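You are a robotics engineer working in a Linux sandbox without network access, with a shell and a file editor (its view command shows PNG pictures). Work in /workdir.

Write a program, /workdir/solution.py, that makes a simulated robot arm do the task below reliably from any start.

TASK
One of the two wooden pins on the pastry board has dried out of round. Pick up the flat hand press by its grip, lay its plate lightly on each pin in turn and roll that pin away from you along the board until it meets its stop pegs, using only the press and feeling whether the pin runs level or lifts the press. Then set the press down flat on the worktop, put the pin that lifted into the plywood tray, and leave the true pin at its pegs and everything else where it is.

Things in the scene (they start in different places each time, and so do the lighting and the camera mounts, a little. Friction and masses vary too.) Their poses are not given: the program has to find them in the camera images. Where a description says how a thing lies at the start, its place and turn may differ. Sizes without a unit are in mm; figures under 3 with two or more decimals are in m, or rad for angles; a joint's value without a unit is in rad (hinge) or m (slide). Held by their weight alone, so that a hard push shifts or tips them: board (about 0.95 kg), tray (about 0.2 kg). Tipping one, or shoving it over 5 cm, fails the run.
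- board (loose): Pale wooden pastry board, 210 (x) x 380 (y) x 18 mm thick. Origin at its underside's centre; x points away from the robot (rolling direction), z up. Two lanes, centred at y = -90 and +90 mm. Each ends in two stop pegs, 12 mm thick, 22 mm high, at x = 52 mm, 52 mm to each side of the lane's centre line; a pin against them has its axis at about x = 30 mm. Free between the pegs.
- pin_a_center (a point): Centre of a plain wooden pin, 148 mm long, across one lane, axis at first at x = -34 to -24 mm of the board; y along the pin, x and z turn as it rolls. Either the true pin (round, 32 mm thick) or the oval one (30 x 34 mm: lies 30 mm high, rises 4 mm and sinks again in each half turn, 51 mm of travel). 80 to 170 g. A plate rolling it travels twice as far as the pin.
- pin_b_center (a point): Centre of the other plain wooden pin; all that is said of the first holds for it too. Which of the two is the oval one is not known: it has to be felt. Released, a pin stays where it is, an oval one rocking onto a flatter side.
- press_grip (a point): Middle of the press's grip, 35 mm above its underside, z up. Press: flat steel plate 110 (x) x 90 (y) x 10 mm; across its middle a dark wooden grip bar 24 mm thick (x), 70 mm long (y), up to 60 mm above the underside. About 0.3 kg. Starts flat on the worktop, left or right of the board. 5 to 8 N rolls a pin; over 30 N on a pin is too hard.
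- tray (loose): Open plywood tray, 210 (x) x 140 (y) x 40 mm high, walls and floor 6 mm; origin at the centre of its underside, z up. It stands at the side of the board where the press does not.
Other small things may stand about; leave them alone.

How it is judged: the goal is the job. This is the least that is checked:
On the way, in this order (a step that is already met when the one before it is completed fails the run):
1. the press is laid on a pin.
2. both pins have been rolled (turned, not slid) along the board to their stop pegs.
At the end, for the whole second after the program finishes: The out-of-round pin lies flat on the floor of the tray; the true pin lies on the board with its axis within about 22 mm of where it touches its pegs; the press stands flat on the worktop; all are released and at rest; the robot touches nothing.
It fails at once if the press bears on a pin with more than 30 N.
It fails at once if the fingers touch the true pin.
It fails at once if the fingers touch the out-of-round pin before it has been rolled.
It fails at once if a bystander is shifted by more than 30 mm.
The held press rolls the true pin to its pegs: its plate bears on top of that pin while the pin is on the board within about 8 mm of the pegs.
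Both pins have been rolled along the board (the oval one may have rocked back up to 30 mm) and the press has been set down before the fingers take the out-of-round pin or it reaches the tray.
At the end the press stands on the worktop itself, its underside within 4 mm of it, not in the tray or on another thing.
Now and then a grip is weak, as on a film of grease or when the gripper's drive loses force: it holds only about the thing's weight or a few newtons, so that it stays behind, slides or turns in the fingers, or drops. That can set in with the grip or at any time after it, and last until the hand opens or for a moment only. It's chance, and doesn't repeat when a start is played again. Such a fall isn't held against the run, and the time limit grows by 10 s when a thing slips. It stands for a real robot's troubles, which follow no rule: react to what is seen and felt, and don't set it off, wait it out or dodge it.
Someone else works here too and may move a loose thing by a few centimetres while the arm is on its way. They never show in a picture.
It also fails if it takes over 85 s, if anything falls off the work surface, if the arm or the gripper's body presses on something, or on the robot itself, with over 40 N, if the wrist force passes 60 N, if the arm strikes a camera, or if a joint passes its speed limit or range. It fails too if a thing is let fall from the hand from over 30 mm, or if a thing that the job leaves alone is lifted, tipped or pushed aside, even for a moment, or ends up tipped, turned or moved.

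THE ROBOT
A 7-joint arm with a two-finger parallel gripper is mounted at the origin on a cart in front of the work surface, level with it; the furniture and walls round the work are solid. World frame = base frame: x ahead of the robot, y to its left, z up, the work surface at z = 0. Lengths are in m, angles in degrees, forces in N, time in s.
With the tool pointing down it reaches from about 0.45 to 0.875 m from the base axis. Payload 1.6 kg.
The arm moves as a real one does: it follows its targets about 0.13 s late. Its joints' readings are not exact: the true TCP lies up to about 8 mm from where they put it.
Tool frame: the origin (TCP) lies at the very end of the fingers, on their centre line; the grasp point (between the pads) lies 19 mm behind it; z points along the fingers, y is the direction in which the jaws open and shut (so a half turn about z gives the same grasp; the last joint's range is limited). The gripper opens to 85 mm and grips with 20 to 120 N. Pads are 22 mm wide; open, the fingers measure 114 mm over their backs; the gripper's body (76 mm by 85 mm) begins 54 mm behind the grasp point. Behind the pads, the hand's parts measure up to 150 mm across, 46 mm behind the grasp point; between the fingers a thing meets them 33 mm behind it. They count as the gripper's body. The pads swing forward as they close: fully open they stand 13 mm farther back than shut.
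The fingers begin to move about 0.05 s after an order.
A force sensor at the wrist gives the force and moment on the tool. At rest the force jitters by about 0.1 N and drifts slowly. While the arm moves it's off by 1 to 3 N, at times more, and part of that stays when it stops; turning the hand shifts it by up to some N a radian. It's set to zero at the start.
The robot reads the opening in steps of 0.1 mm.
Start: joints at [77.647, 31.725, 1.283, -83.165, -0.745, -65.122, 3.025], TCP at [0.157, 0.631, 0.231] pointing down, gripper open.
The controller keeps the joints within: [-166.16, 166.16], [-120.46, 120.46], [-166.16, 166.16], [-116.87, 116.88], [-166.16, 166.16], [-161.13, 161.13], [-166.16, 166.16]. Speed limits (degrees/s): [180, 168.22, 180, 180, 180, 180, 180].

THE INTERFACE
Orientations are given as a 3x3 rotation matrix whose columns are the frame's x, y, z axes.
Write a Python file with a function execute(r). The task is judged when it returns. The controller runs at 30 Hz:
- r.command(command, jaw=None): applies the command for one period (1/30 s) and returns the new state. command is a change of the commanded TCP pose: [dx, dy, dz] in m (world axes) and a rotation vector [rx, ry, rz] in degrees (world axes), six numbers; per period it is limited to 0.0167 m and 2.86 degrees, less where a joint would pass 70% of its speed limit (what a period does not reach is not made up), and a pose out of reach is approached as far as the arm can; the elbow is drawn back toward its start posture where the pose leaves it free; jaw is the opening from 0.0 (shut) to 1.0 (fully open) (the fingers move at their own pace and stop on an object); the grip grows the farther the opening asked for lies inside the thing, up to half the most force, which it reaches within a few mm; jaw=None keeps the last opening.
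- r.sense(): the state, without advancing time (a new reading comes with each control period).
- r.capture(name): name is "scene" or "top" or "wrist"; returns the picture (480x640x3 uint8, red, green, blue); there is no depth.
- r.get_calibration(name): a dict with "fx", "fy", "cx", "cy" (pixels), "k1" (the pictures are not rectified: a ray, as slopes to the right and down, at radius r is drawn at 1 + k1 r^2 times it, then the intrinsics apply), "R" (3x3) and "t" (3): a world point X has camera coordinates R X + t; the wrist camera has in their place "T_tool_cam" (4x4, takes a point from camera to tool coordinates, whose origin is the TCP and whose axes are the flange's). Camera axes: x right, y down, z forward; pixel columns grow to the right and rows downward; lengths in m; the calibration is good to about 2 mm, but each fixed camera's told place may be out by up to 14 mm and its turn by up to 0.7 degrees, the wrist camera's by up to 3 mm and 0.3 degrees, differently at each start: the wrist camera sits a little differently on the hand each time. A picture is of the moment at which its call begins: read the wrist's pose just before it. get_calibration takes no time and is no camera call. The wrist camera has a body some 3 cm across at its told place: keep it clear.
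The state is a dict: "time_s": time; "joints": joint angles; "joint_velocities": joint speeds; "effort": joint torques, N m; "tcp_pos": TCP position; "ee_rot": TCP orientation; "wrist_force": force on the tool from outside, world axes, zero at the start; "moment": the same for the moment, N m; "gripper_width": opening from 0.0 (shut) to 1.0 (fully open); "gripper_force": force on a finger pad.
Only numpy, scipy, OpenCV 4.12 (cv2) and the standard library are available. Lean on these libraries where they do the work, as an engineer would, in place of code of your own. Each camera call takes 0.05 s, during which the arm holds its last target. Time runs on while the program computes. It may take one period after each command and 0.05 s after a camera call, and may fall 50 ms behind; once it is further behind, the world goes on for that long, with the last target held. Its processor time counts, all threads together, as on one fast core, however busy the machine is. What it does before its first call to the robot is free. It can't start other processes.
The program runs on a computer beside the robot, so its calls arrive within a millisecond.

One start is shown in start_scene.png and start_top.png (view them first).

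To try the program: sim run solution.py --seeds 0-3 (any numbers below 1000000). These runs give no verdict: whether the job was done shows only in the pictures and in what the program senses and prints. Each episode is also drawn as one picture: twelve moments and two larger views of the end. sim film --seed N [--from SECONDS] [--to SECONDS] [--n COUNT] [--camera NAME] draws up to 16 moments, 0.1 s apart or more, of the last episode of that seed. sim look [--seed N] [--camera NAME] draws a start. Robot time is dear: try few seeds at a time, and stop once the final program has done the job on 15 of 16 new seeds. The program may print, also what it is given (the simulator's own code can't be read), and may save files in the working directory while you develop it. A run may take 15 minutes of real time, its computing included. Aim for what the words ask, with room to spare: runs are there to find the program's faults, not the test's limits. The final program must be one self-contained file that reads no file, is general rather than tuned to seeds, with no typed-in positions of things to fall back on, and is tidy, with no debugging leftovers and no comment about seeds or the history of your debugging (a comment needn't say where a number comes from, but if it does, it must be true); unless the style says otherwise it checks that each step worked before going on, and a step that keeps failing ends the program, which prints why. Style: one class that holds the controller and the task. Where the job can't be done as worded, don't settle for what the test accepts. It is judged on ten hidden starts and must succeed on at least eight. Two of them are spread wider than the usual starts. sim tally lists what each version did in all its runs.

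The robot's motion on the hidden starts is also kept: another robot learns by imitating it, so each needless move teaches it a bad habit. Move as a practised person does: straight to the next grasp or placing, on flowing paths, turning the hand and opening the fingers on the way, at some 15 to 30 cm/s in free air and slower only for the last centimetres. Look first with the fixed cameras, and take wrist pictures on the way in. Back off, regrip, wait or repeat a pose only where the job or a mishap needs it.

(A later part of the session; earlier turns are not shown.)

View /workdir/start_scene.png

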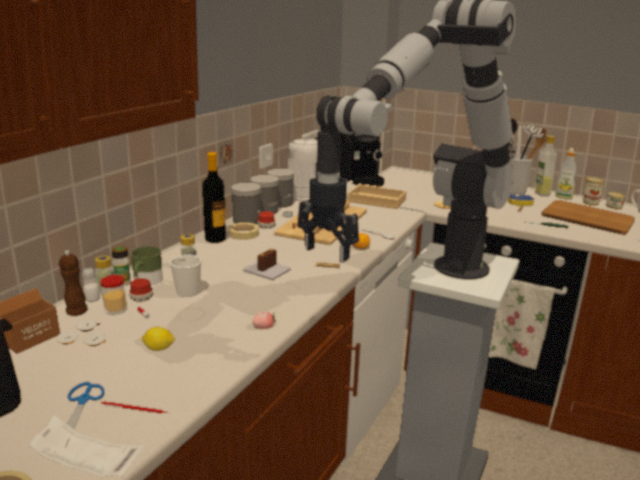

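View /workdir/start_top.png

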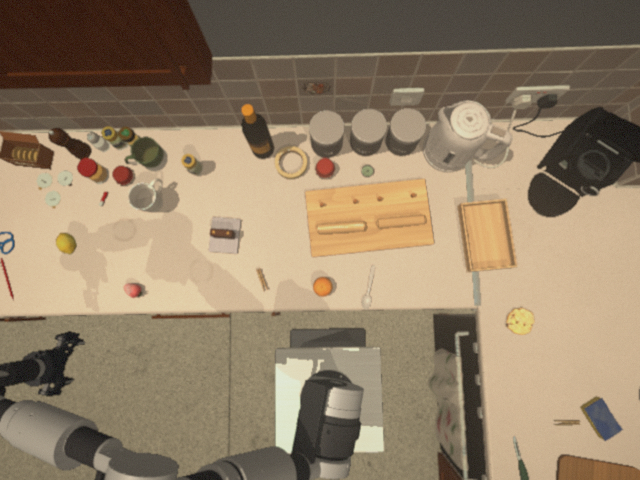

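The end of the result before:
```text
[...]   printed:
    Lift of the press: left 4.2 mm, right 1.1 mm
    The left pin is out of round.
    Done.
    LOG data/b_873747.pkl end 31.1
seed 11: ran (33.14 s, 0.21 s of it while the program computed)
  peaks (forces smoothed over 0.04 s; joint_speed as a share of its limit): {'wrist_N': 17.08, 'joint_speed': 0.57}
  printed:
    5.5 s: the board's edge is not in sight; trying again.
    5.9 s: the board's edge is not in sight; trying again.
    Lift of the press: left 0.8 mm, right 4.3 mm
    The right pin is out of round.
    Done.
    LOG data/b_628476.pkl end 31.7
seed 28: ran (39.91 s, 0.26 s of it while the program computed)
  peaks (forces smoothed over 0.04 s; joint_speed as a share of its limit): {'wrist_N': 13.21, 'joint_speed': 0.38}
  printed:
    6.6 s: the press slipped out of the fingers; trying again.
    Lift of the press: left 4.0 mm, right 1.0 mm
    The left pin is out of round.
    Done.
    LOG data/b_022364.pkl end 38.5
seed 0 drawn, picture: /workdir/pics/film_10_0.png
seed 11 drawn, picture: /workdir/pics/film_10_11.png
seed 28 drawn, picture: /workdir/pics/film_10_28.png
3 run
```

```bash
cd /workdir; python3 show2.py data/b_628476.pkl; cp mp.png mp1.png; cp mt.png mt1.png; python3 show2.py data/b_022364.pkl 4.5 12 12 39
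```

View /workdir/mp1.png

View /workdir/mt1.png

View /workdir/mp.png

View /workdir/mt.png

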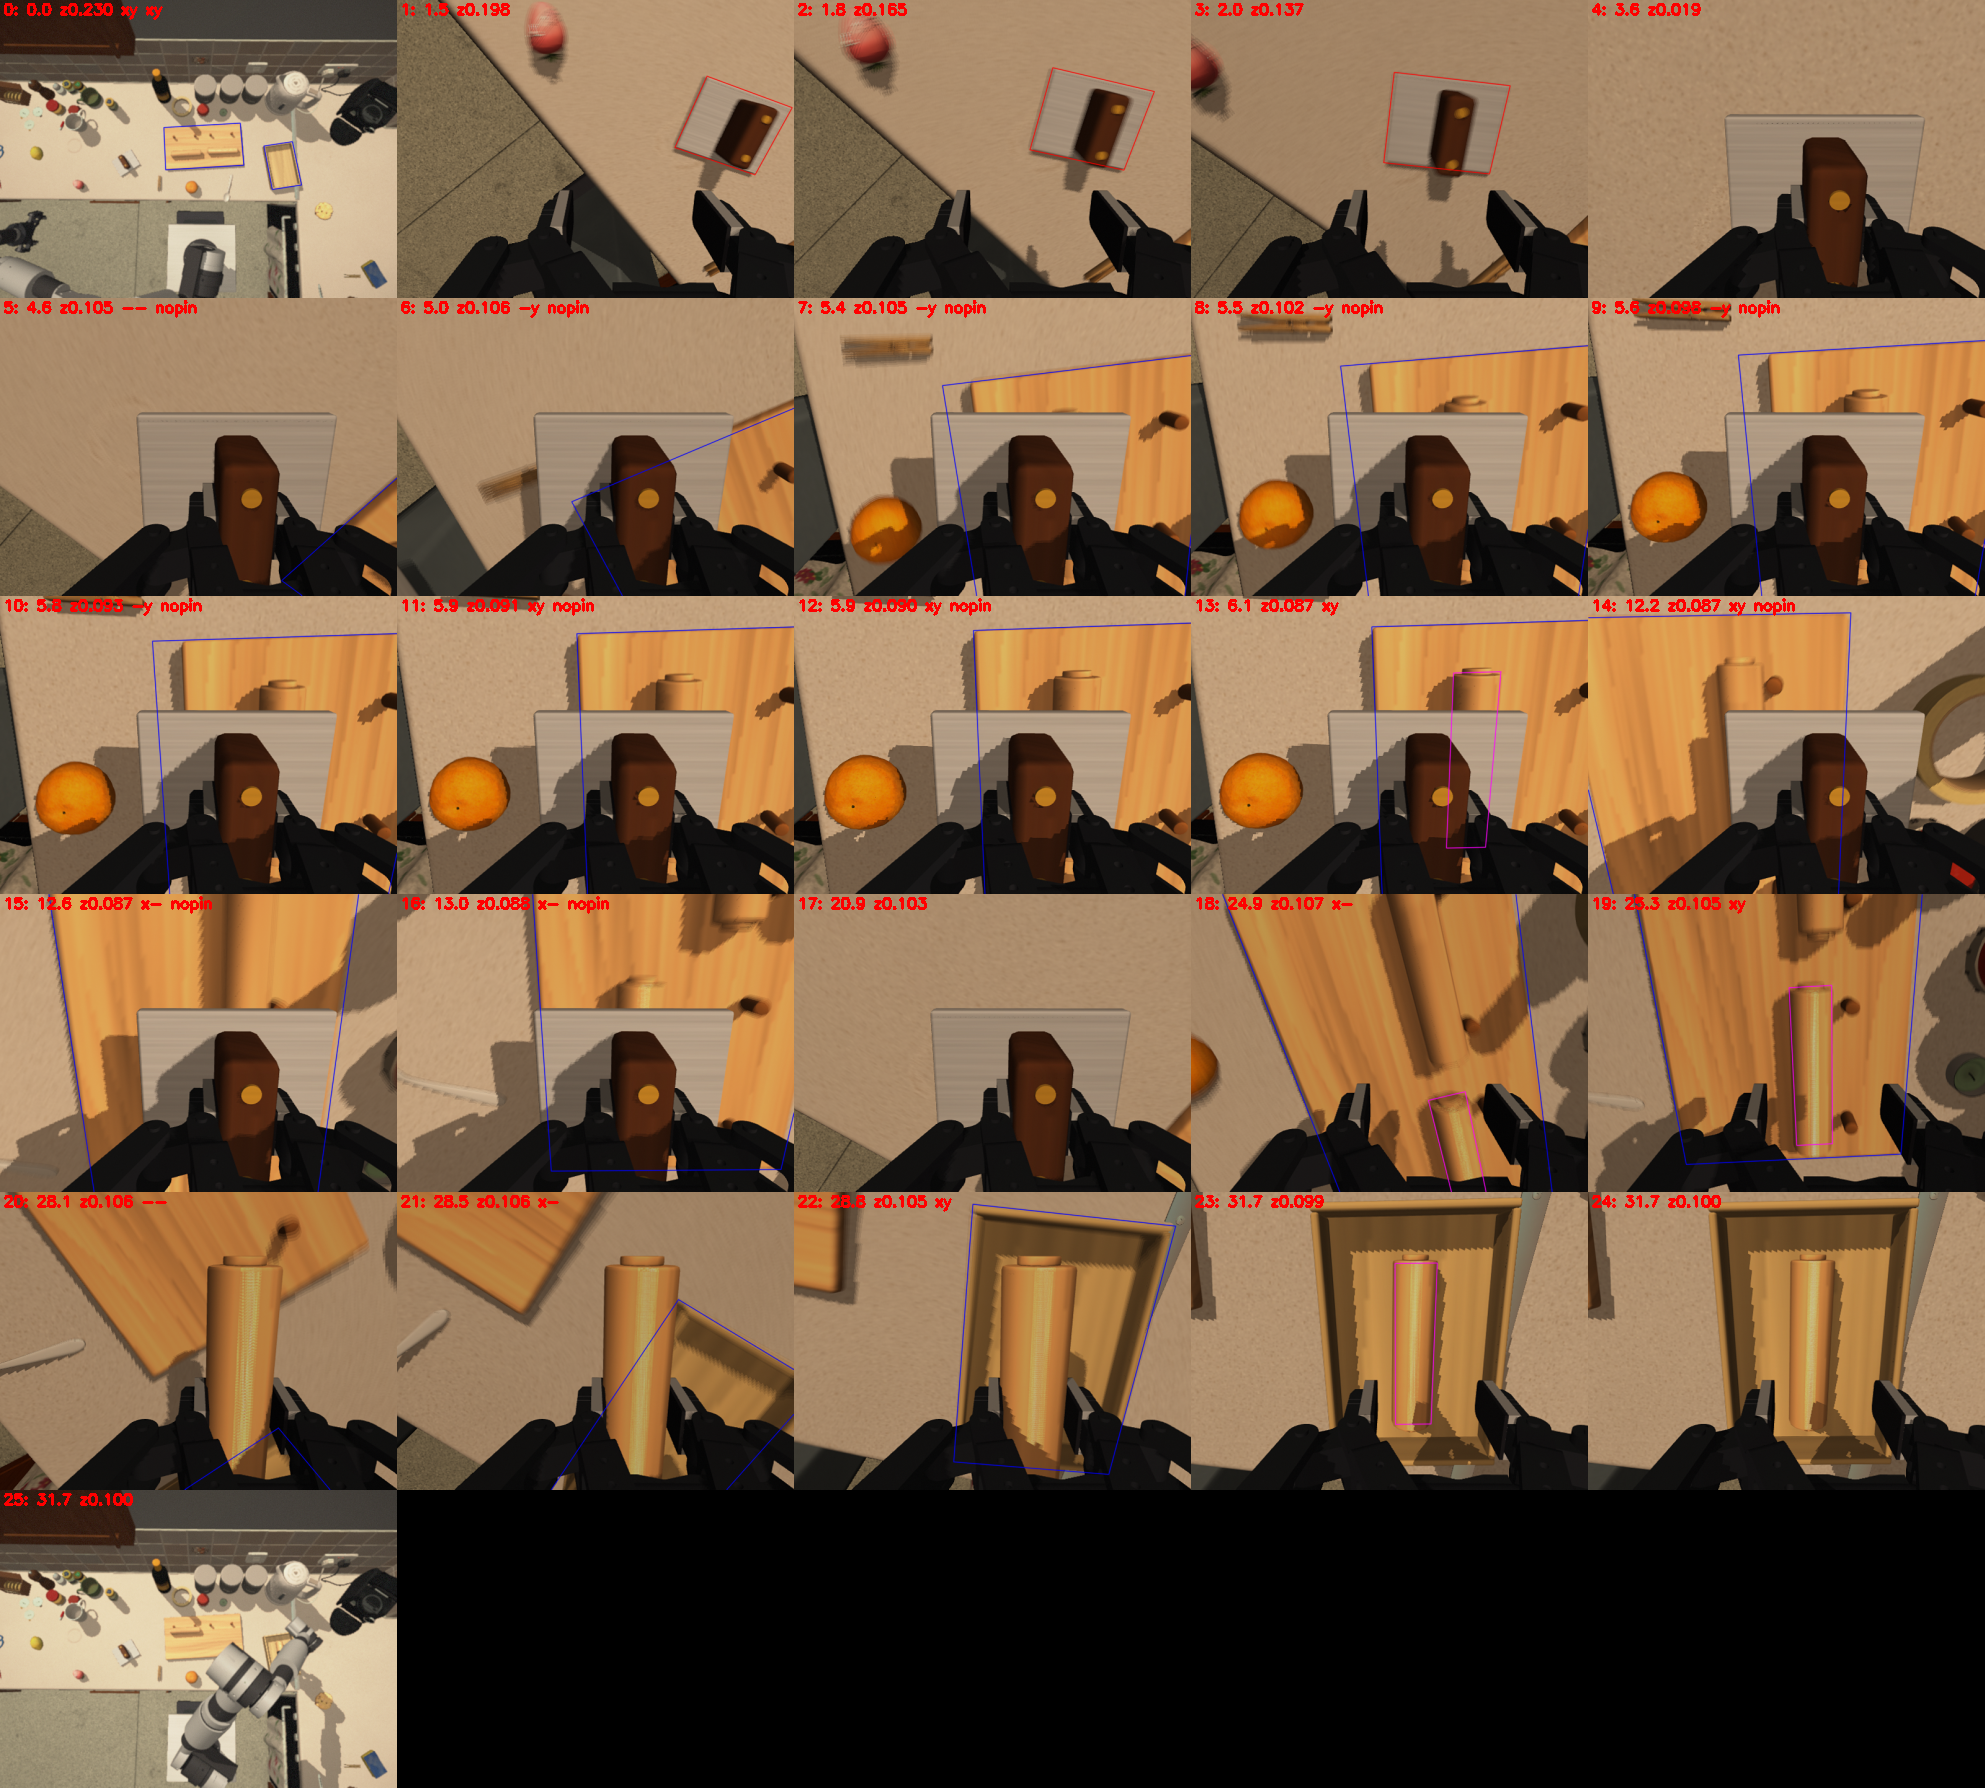

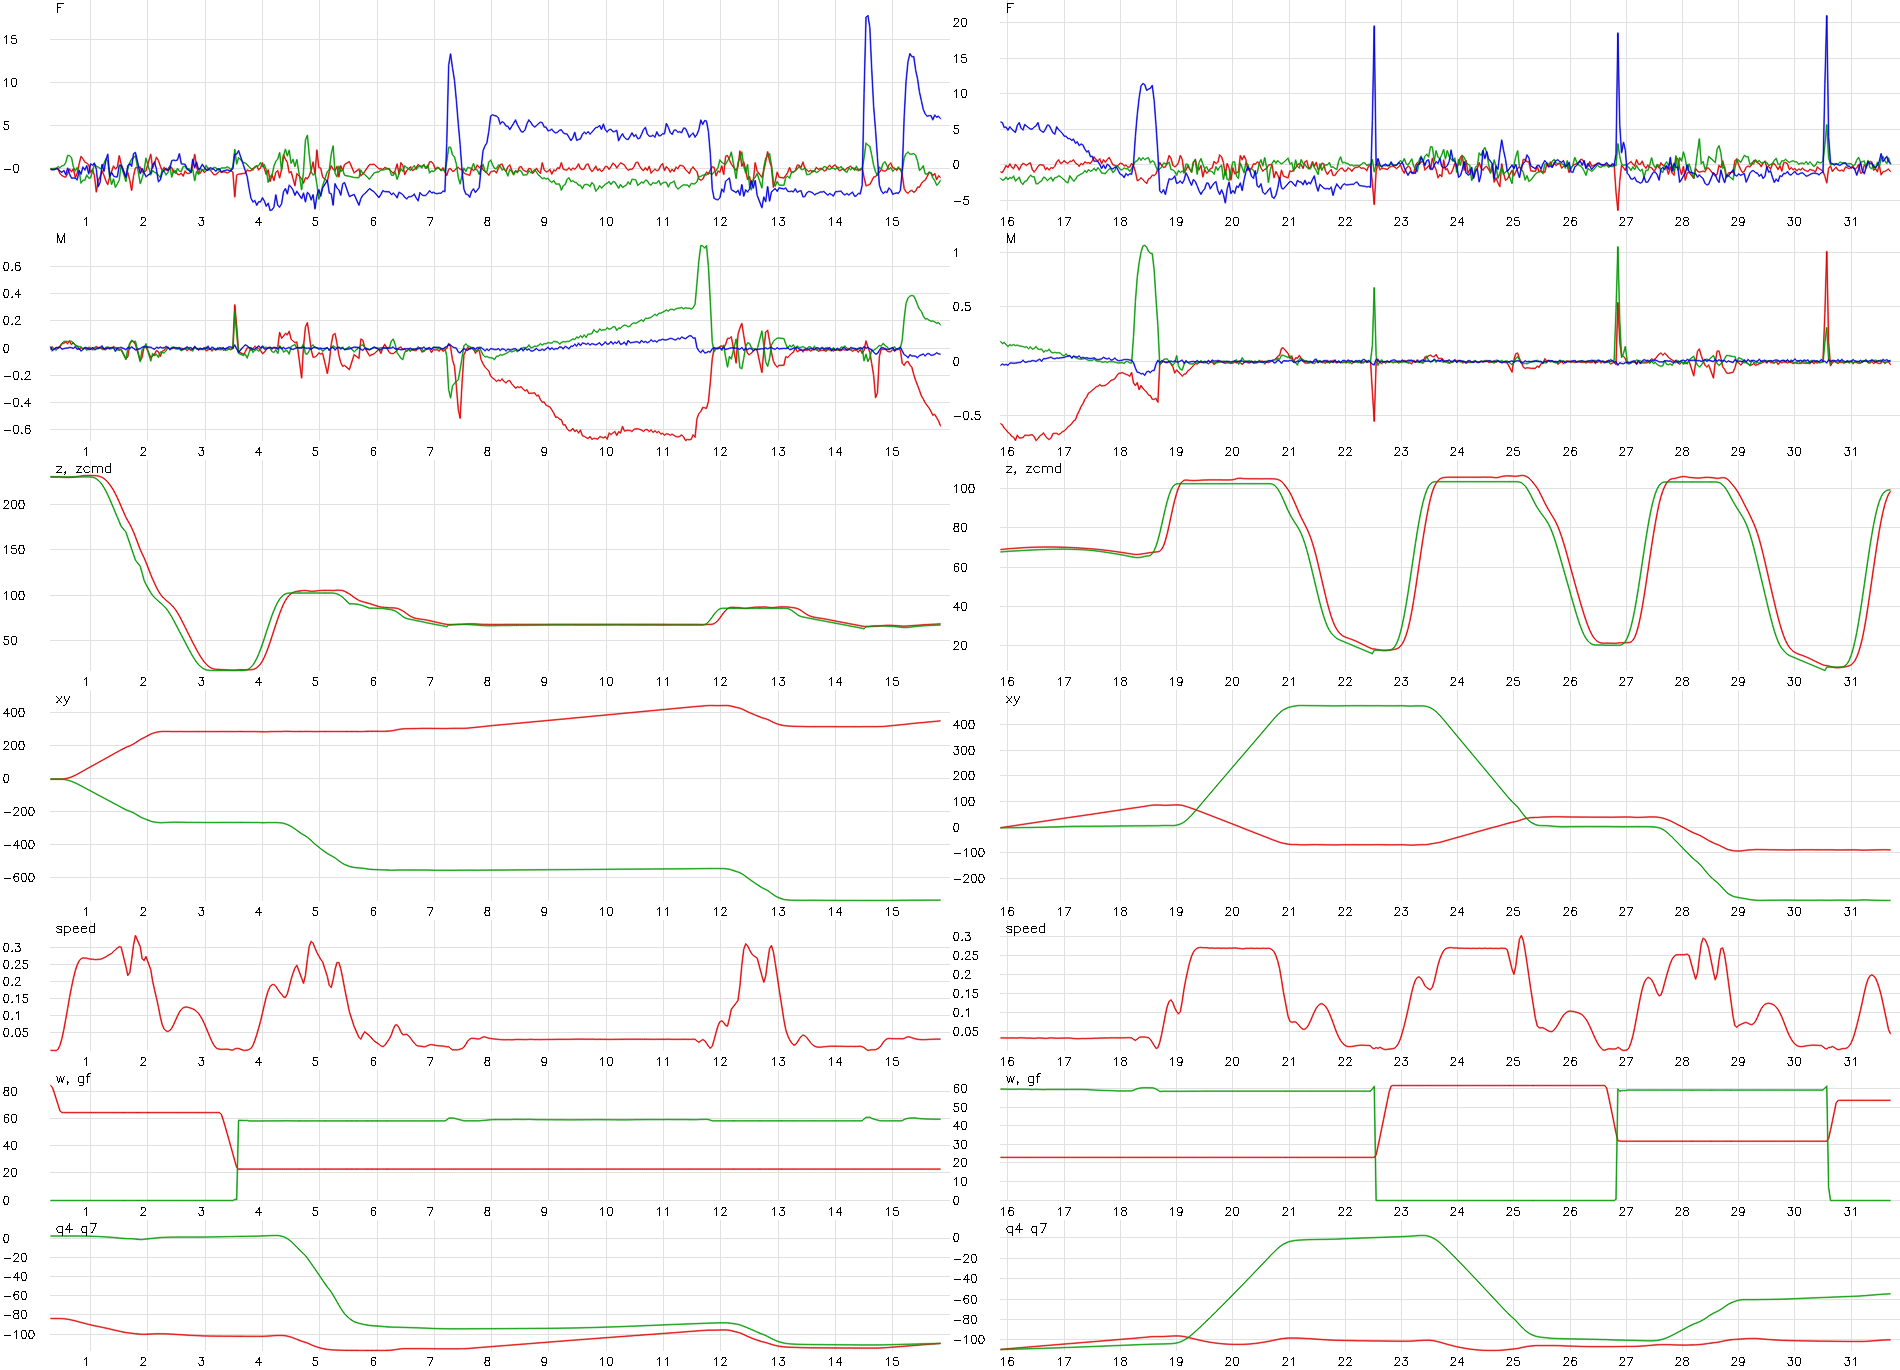

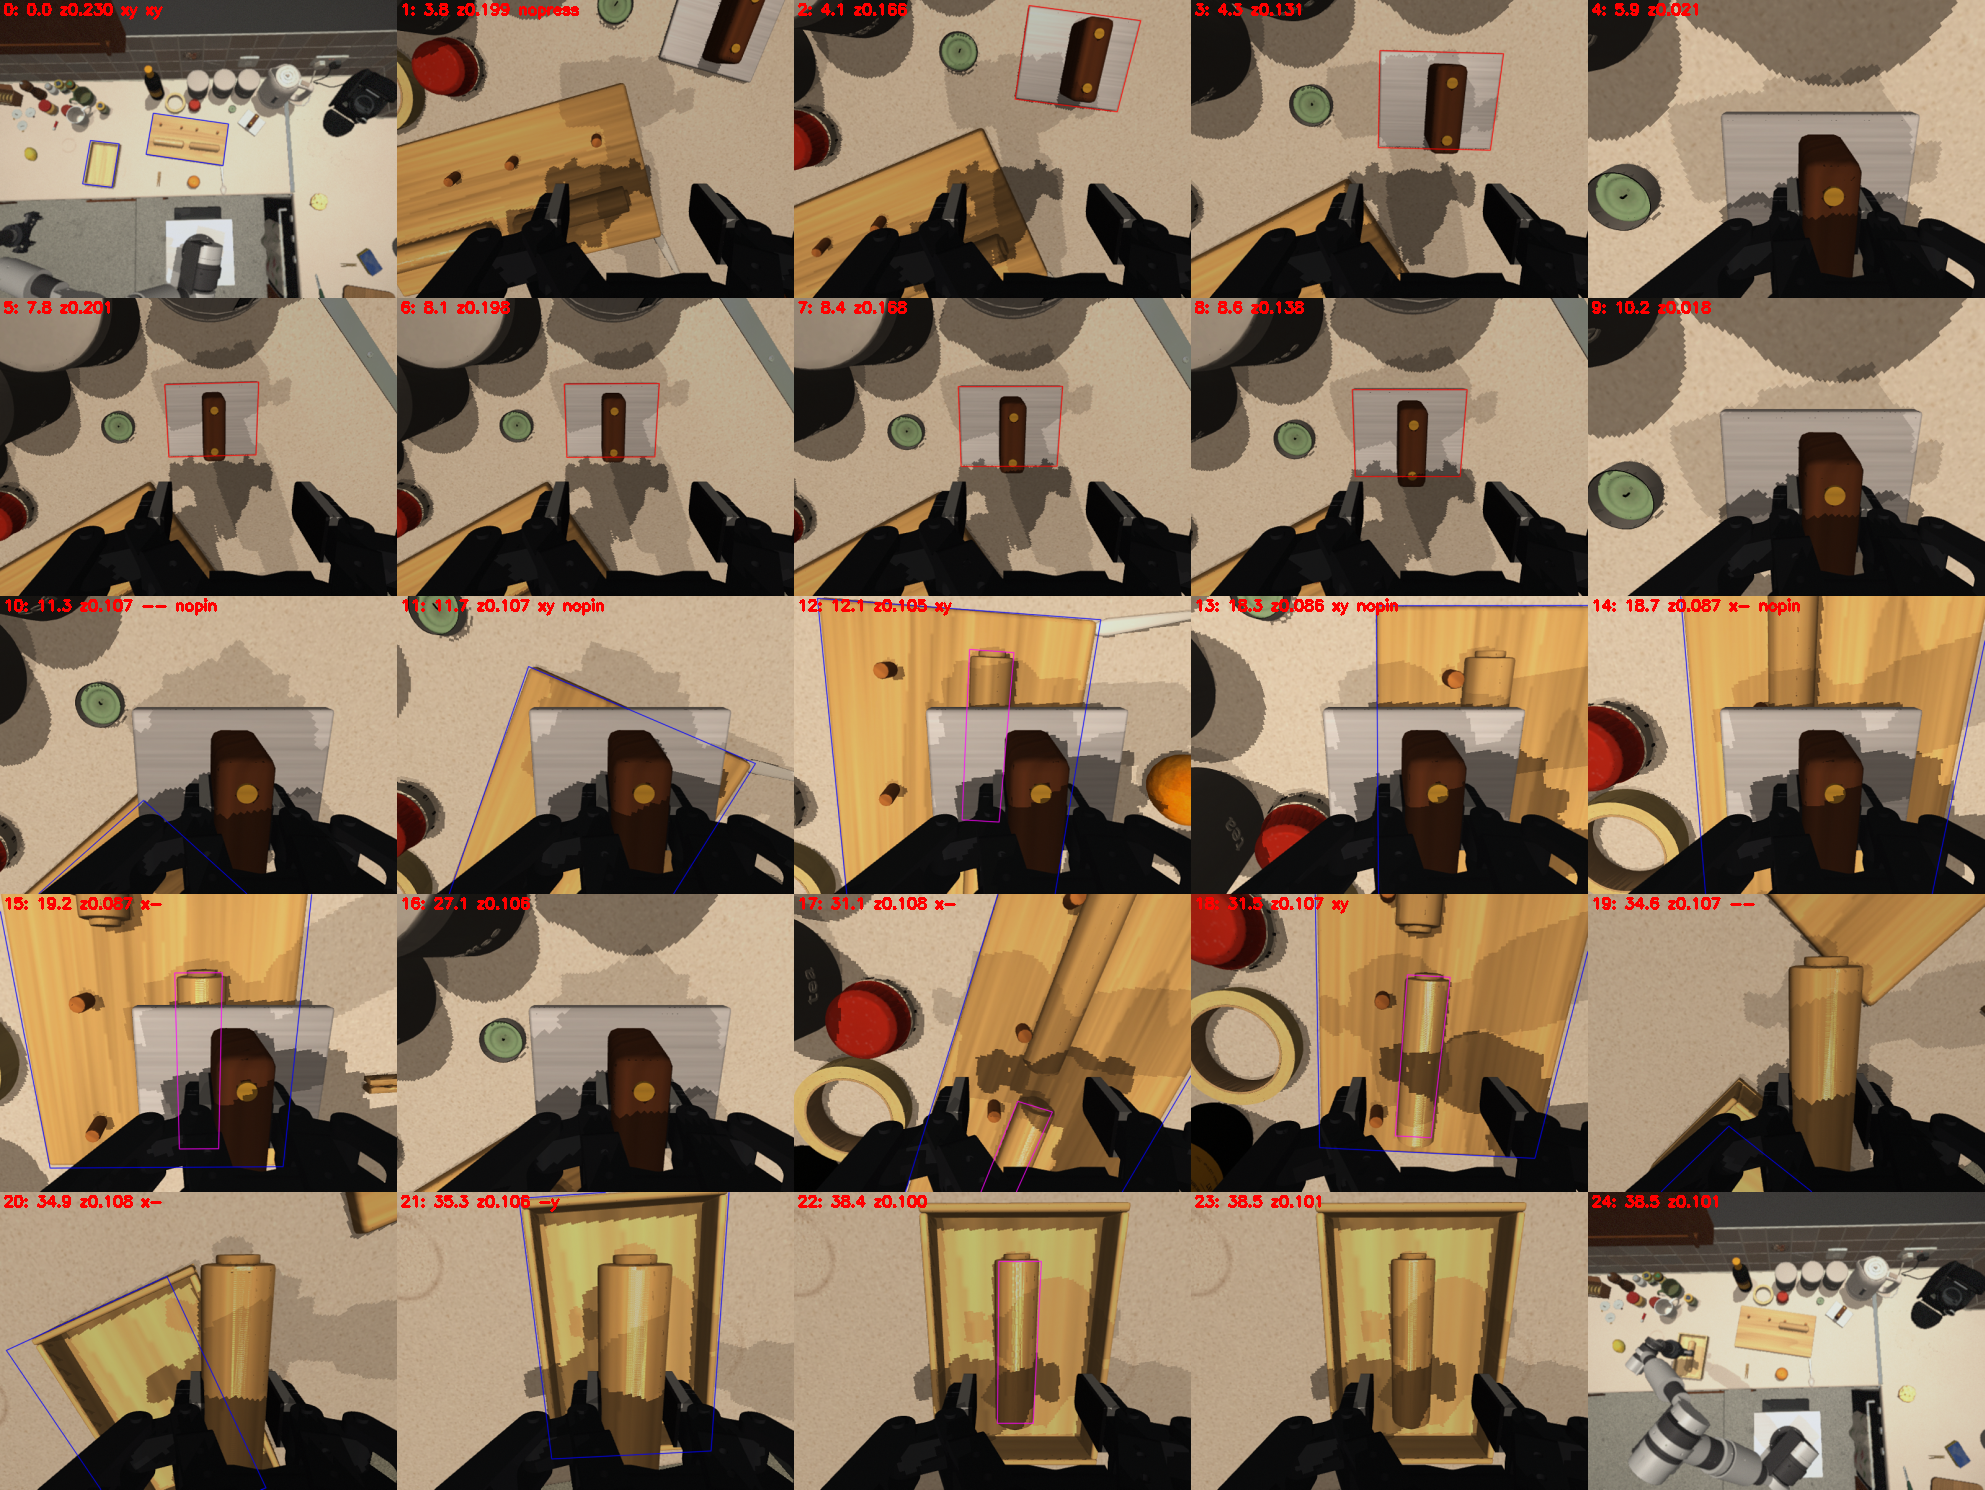

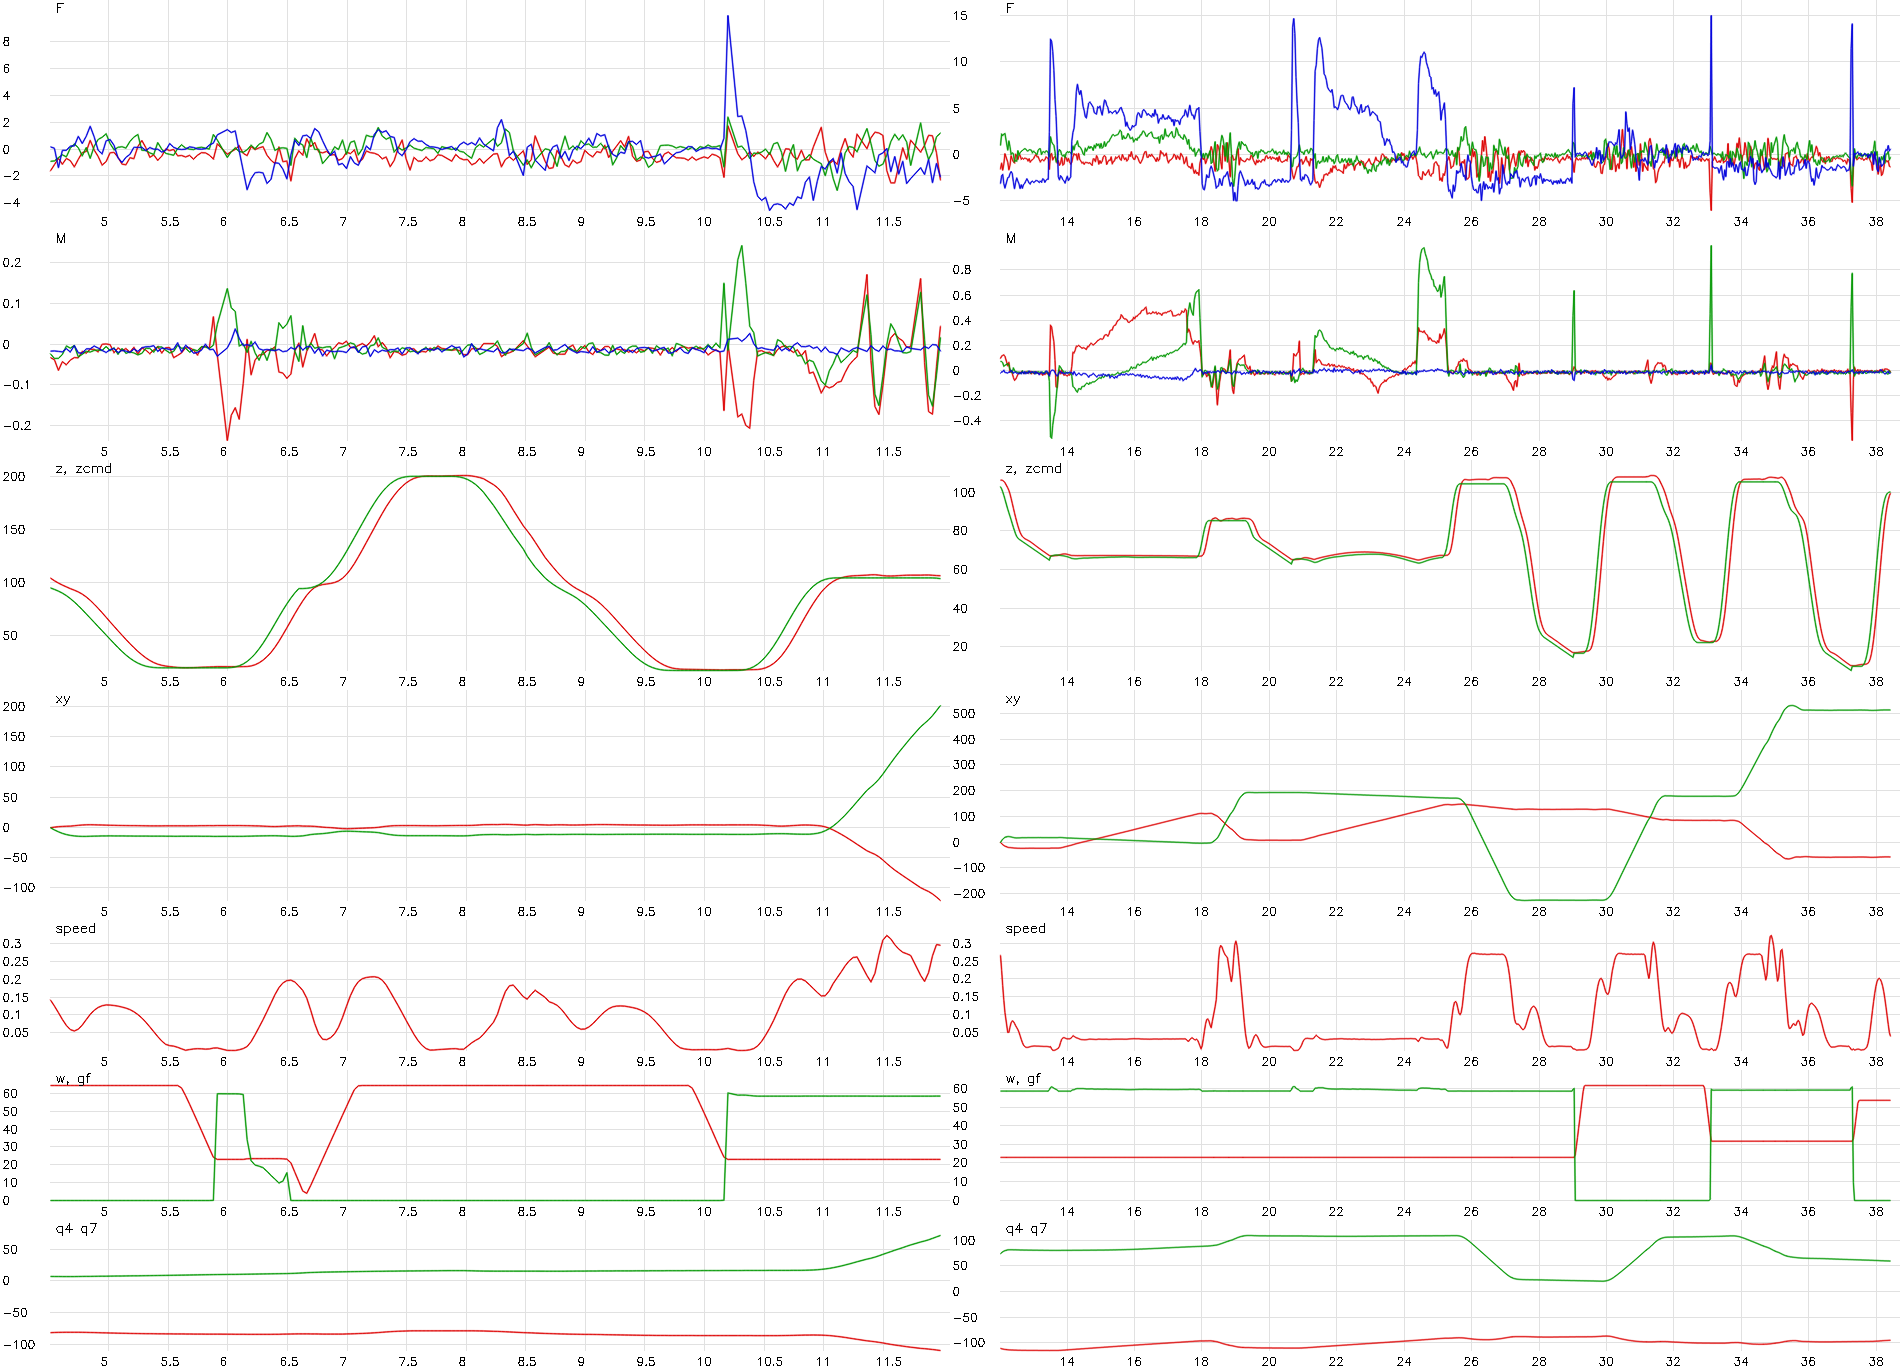

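```bash
cd /workdir; python3 - <<'E'
s=open('solution.py').read()
def rep(a,b,n=1):
    global s
    assert s.count(a)==n,(a,s.count(a)); s=s.replace(a,b)
def between(a,b,new):
    global s
    i=s.index(a); j=s.index(b,i); s=s[:i]+new+s[j:]
rep("TOUCH_SPEED = 0.012\n","LOWER_SPEED = 0.14\nTOUCH_SPEED = 0.006\n")
rep("TRIES = 4","TRIES = 5")
rep("        self.pin_top = {} ","        self.rolled = set()\n        self.pins_disturbed = False\n        self.pin_top = {} ")
between("    def run_job(self):","    def attempt(",'''    def run_job(self):
        try:
            self.attempt(self.find_things)
            self.attempt(self.test_pins)
            self.pick_oval_lane()
            self.attempt(self.move_oval_to_tray)
            print("Done.")
        except RuntimeError as failure:
            print(f"Giving up: {failure}.")

''')
rep("def attempt(self, step, *arguments):","def attempt(self, step):"); rep("return step(*arguments)","return step()")
between("    def roll_pin(self, lane):","    def pick_oval_lane(",'''    def test_pins(self):
        """Roll both pins with the press, the farther one first, and put the press back."""
        if not self.held:
            self.pick_up_press()
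        if self.needs_reseating and len(self.rolled) < len(LANES):
            self.set_press_down()
            self.pick_up_press()
        press_side = to_local(self.board, self.press_home[:3])[1]
        for lane in sorted(LANES.keys() - self.rolled, key=lambda name: LANES[name] * press_side):
            self.roll_to_pegs(lane, self.lay_press_on_pin(lane))
            self.rolled.add(lane)
        self.set_press_down()

''')
between("    def move_oval_to_tray(self):","    # ------------------------------------------------------------ handling the press",'''    def move_oval_to_tray(self):
        if self.held and self.needs_reseating:
            self.feel_down(self.oval[2] + self.hang, unsure=True)
            self.release(PIN_OPENING)
        if not self.held:
            if self.astray:
                self.search_for_oval()
                if self.oval_is_in_tray():
                    return
            self.pick_up_oval()
        self.lay_oval_in_tray()

''')
between("    def hold_press(","    def held_rivet(",'''    def pick_up_press(self):
        fallen = self.astray
        self.opening = PRESS_OPENING

        def watch(view, reach=0.07):
            found = find_press(view, self.press, reach, 0.05 if fallen else 0.02)
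            if found is not None:
                self.press = found
            return found is not None

        def over_grip():
            return shifted(self.press, z=GRIP[2] + 0.015, yaw=np.pi / 2)

        if fallen and not watch(self.overlook(self.press, 0.16), 0.13):
            raise RuntimeError("the press is not to be seen")
        self.astray = True
        if not self.approach(over_grip, self.goal[2], watch, (0.95, 0.5)):
            raise RuntimeError("the press is not where it was")
        flat = self.press_home is None or abs(self.press[2] - self.worktop_z) < 0.007
        self.grasp("press", self.press[2], PRESS_HANG, GRIP[0], LOWER_SPEED if flat else 0.04)
        if self.press_home is None:
            self.press_home = self.press
            self.worktop_z = self.board[2] = self.tray[2] = self.press[2]
        self.needs_reseating = not flat
        self.rivet_in_hand = self.held_rivet(self.look())

''')
between("    def check_seat(","    # ------------------------------------------------------------ rolling",'''    def check_seat(self, view):
        slide = self.slide_in_hand(view)
        if abs(slide) > 0.004:
            self.hang += np.clip(slide, 0.0, 0.035)
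            self.rivet_in_hand = None
            self.needs_reseating = True
        return True

    def set_press_down(self):
        """Put the press back where it stood, or as near to that as the board now allows."""
        away = 0.005 * np.sign(to_local(self.board, self.press_home[:3])[1]) * turn(self.board[3])[:, 1]
        while covers(self.board, BOARD, corners(self.press_home, PLATE), 0.008).any():
            self.press_home[:3] += away

        def over_home():
            return shifted(self.press_home, z=self.hang + 0.04, yaw=np.pi / 2)

        if np.linalg.norm(self.goal[:2] - self.press_home[:2]) > 0.01:
            self.approach(over_home, self.worktop_z + CARRY_HEIGHT + self.hang, self.check_seat, (0.5,))
        self.feel_down(self.worktop_z + self.hang, unsure=self.needs_reseating)
        gap = self.state["tcp_pos"][2] - self.hang - self.worktop_z
        if gap > 0.004 and not self.needs_reseating:
            self.astray = True
        self.release(PRESS_OPENING)
        self.press = self.press_home.copy()
        if self.astray:
            raise RuntimeError(f"the press met something {1000 * gap:.0f} mm above the worktop")

''')
rep('''    def bear(self, lane''','''    def lay_press_on_pin(self, lane):
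        """Lay the front of the plate on a lane's pin; returns the wrist sensor's unloaded reading."""
        top = self.worktop_z + BOARD[2] + PIN[2]

        def over_pin():
            lead = np.clip((PIN_STOP_X - self.pin_x[lane]) / 2, 0.0, 0.04)
            pose = shifted(self.board, self.pin_x[lane] - lead, LANES[lane], 0.0, np.pi / 2)
            while np.linalg.norm(pose[:2]) < INNER_REACH:
                pose[:3] += 0.001 * turn(self.board[3])[:, 0]
            pose[2] = top + self.hang + 0.016
            return pose

        def watch(view):
            self.check_seat(view)
            self.board, seen = fit_box(view, self.board, BOARD, 0.06)
            return seen[0]

        def guard():
            self.needs_reseating |= self.grip_is_weak()
            if self.needs_reseating:
                raise RuntimeError("the press is slipping in the fingers")

        if covers(self.board, BOARD, self.goal[:3]):
            in_sight = self.approach(over_pin, top + 0.016 + self.hang, watch, (0.6,), guard)
        else:
            in_sight = self.approach(over_pin, self.worktop_z + CARRY_HEIGHT + self.hang, watch, (1.2, 0.55), guard)
        if not in_sight:
            raise RuntimeError("the board's edge is not in sight")
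        if self.pins_disturbed:
            self.move()
            pin = find_pin(self.look(), self.pin_pose(lane), (0.08, 0.015), 4.0)
            if pin is not None:
                self.pin_x[lane] = min(to_local(self.board, pin[:3])[0], PIN_STOP_X)
                self.approach(over_pin, self.goal[2], watch, (), guard)
        try:
            unloaded = self.feel_down(top + self.hang)
        except RuntimeError:
            self.pins_disturbed = True
            raise
        self.pin_top.setdefault(lane, self.state["tcp_pos"][2] - self.hang)
        return unloaded

    def bear(self, lane''')
rep('''                self.pin_x[lane] = min(self.pin_x[lane], PIN_STOP_X)
                raise''','''                self.pin_x[lane], self.pins_disturbed = min(self.pin_x[lane], PIN_STOP_X), True
                raise''')
rep('''            load, _ = self.bear(lane, unloaded, np.clip(6 * ahead, -ROLL_SPEED, ROLL_SPEED))
            if abs(ahead) < 0.003 and load > ROLL_FORCE - 1.0:
                break
''','''            load, drag = self.bear(lane, unloaded, np.clip(8 * ahead, -ROLL_SPEED, ROLL_SPEED))
            if abs(ahead) < 0.003 and load > ROLL_FORCE - 1.5 and abs(drag) < 0.15:
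                break
        else:
            self.needs_reseating = self.pins_disturbed = True
            raise RuntimeError("the press does not balance on the pin")
''')
rep("range(round(3.0 / PERIOD))","range(round(4.0 / PERIOD))")
rep("PRESS_HANG = 0.019 ","PRESS_OPENING = 0.065\nPIN_OPENING = 0.062\nPRESS_HANG = 0.019 ")
rep("self.opening = 0.062","self.opening = PIN_OPENING",2)
rep("return shifted(self.oval, z=0.07, yaw=np.pi / 2)","return shifted(self.oval, z=PIN[2] + 0.02, yaw=np.pi / 2)")
rep("watch, (0.75, 0.35)):","watch, (0.85, 0.5)):")
rep("0.04 if fallen else 0.1)","0.04 if fallen else LOWER_SPEED)")
between("        def over_tray():","        floor = self.tray[2]",'''        def over_tray():
            return shifted(self.tray, z=TRAY[2] + self.hang + 0.015)

        def guard():
            if self.grip_is_weak() and np.linalg.norm(self.sent[-1][:2] - self.oval[:2]) < 0.008:
                self.needs_reseating = True
                raise RuntimeError("the grip on the pin has gone weak")

        self.approach(over_tray, self.worktop_z + CARRY_HEIGHT + 0.02, watch, (0.9, 0.5), guard)
''')
rep('''            return seen_now.any()
''','''            return seen.all()
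''')
rep('''        self.approach(over_tray, self.worktop_z + CARRY_HEIGHT + 0.02, watch, (0.9, 0.5), guard)
''','''        if not self.approach(over_tray, self.worktop_z + CARRY_HEIGHT + 0.02, watch, (0.9, 0.5), guard):
            if not watch(self.overlook(shifted(self.tray, np.cos(self.goal[3] - self.tray[3]) * 0.03), 0.18)):
                raise RuntimeError("the tray is not to be seen")
            self.approach(over_tray, self.goal[2], watch, ())
''')
rep("self.feel_down(floor, 0.008)","self.feel_down(floor)")
rep("view = self.overlook(self.oval)","view = self.overlook(self.oval, 0.2)")
rep('''            self.release(0.065)
            self.astray = True
''','''            self.release(PRESS_OPENING)
''')
rep('''        self.held, self.opening = None, opening
''','''        self.held, self.opening, self.needs_reseating = None, opening, False
''')
rep('["gripper_force"] < 20 for','["gripper_force"] < 35 for')
rep('''self.state["gripper_force"] < 35 and''','''self.grip_is_weak() and''')
between("            name, self.held, self.astray =","            raise RuntimeError(f\"the {name} slipped",'''            name, self.held, self.astray, self.needs_reseating = self.held, None, True, False
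            where = shifted(hand_pose(self.state), yaw=np.pi / 2)
            where[2] = self.worktop_z + BOARD[2] / 2
            if name == "pin":
                self.oval = where
            else:
                self.press = where
                struck = {lane for lane in LANES if covers(self.pin_pose(lane), PIN, where[:3], 0.08)}
                self.rolled -= struck
                self.pins_disturbed |= bool(struck)
''')
rep("def overlook(self, pose):","def overlook(self, pose, height):"); rep("self.worktop_z + 0.2, self.goal[3]]","self.worktop_z + height, self.goal[3]]")
between("    def feel_down(","    # ------------------------------------------------------------ moving",'''    def feel_down(self, expected, unsure=False):
        """Lower the hand, ever slower towards the expected height, until what it holds touches.

        Returns the wrist sensor's reading from before the touch.
        """
        speed = 0.0
        while not self.feels_contact(1.5):
            gap = max(self.goal[2] - expected, 0.0)
            speed = min(speed + 0.4 * PERIOD, TOUCH_SPEED + 1.5 * gap + 180 * gap ** 2, 0.025 if unsure else LOWER_SPEED)
            self.goal[2] -= speed * PERIOD
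            if self.goal[2] < expected - (0.04 if unsure else 0.012):
                raise RuntimeError(f"the {self.held} met nothing where it should have")
            self.tick()
        self.halt()
        self.goal[2] = max(self.goal[2], self.state["tcp_pos"][2] - 0.0012)
        return self.unloaded_reading()

''')
between("    def approach(self","    def travel(",'''    def approach(self, target, height, watch, look_times, guard=None):
        """Travel to target(), steering by wrist pictures that watch() gets at given times before arrival.

        Returns whether watch() recognised what it looks for, while the hand is still slowing, so
        that the next move flows on.  If it has not by then, the hand stops for one more picture.
        """
        def look_and_steer():
            found = watch(self.look())
            change = target() - self.goal
            change[3] = nearest_half_turn(change[3], 0.0)
            self.stroke(change, 0.2, at_least=min(self.time_to_go(), 0.6))
            return found

        goal = target()
        outward = np.arctan2(goal[1], goal[0])
        headings = [yaw for yaw in nearest_half_turn(goal[3], outward) + np.pi * np.arange(-1, 2)
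                    if abs(yaw - outward) < WRIST_RANGE]
        goal[3] = min(headings, key=lambda yaw: abs(yaw - self.goal[3]) + 0.2 * abs(yaw - outward))
        self.travel(goal, height)
        recognised = not look_times
        for time_to_go in look_times:
            self.move(time_to_go, guard)
            recognised |= look_and_steer()
        if not recognised:
            self.move(0.0, guard)
            recognised = look_and_steer()
        self.move(0.42, guard)
        return recognised

''')
rep('''        delay = 0.0
        if height >''','''        delay, height = 0.0, max(height, goal[2])
        if height >''')
rep('''        down = np.clip(abs(change[2]) / 0.1, 0.6, 1.4)
        self.stroke(change * [0, 0, 1, 0], 0.2, max(delay + across + 0.2 - down, delay), at_least=down)
''','''        if change[2] < -0.002:
            down = 0.45 - change[2] / LOWER_SPEED
            self.stroke(change * [0, 0, 1, 0], LOWER_SPEED, delay + max(across + 0.35 - down, 0.0), at_least=down)
''')
between("    def move(self","    def pause(",'''    def move(self, time_to_go=0.0, guard=None):
        """Carry out the planned strokes until only the given time of them is left, one period at least."""
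        while True:
            self.tick()
            if guard:
                guard()
            if self.time_to_go() <= time_to_go:
                return

''')
open('solution.py','w').write(s)
E
./go.sh c 24,25,45
```

```text
seed 24: ran (31.02 s, 0.2 s of it while the program computed)
  peaks (forces smoothed over 0.04 s; joint_speed as a share of its limit): {'wrist_N': 13.99, 'joint_speed': 0.31}; upsets: ['press was moved 35 mm at 1.3 s']
  printed:
    Lift of the press: left 4.1 mm, right 0.4 mm
    The left pin is out of round.
    Done.
    LOG data/c_768196.pkl end 29.6
seed 25: ran (35.23 s, 0.19 s of it while the program computed)
  peaks (forces smoothed over 0.04 s; joint_speed as a share of its limit): {'wrist_N': 13.46, 'joint_speed': 0.28}
  printed:
    17.3 s: the press is sliding under load; taking a new grip.
    Lift of the press: left 1.5 mm, right 0.0 mm
    The left pin is out of round.
    Done.
    LOG data/c_335119.pkl end 33.8
seed 45: ran (32.05 s, 0.2 s of it while the program computed)
  peaks (forces smoothed over 0.04 s; joint_speed as a share of its limit): {'wrist_N': 12.49, 'joint_speed': 0.46}
  printed:
    Lift of the press: left 0.2 mm, right 4.1 mm
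    The right pin is out of round.
    Done.
    LOG data/c_642840.pkl end 30.6
seed 24 drawn, picture: /workdir/pics/film_13_24.png
seed 25 drawn, picture: /workdir/pics/film_13_25.png
seed 45 drawn, picture: /workdir/pics/film_13_45.png
3 run
```

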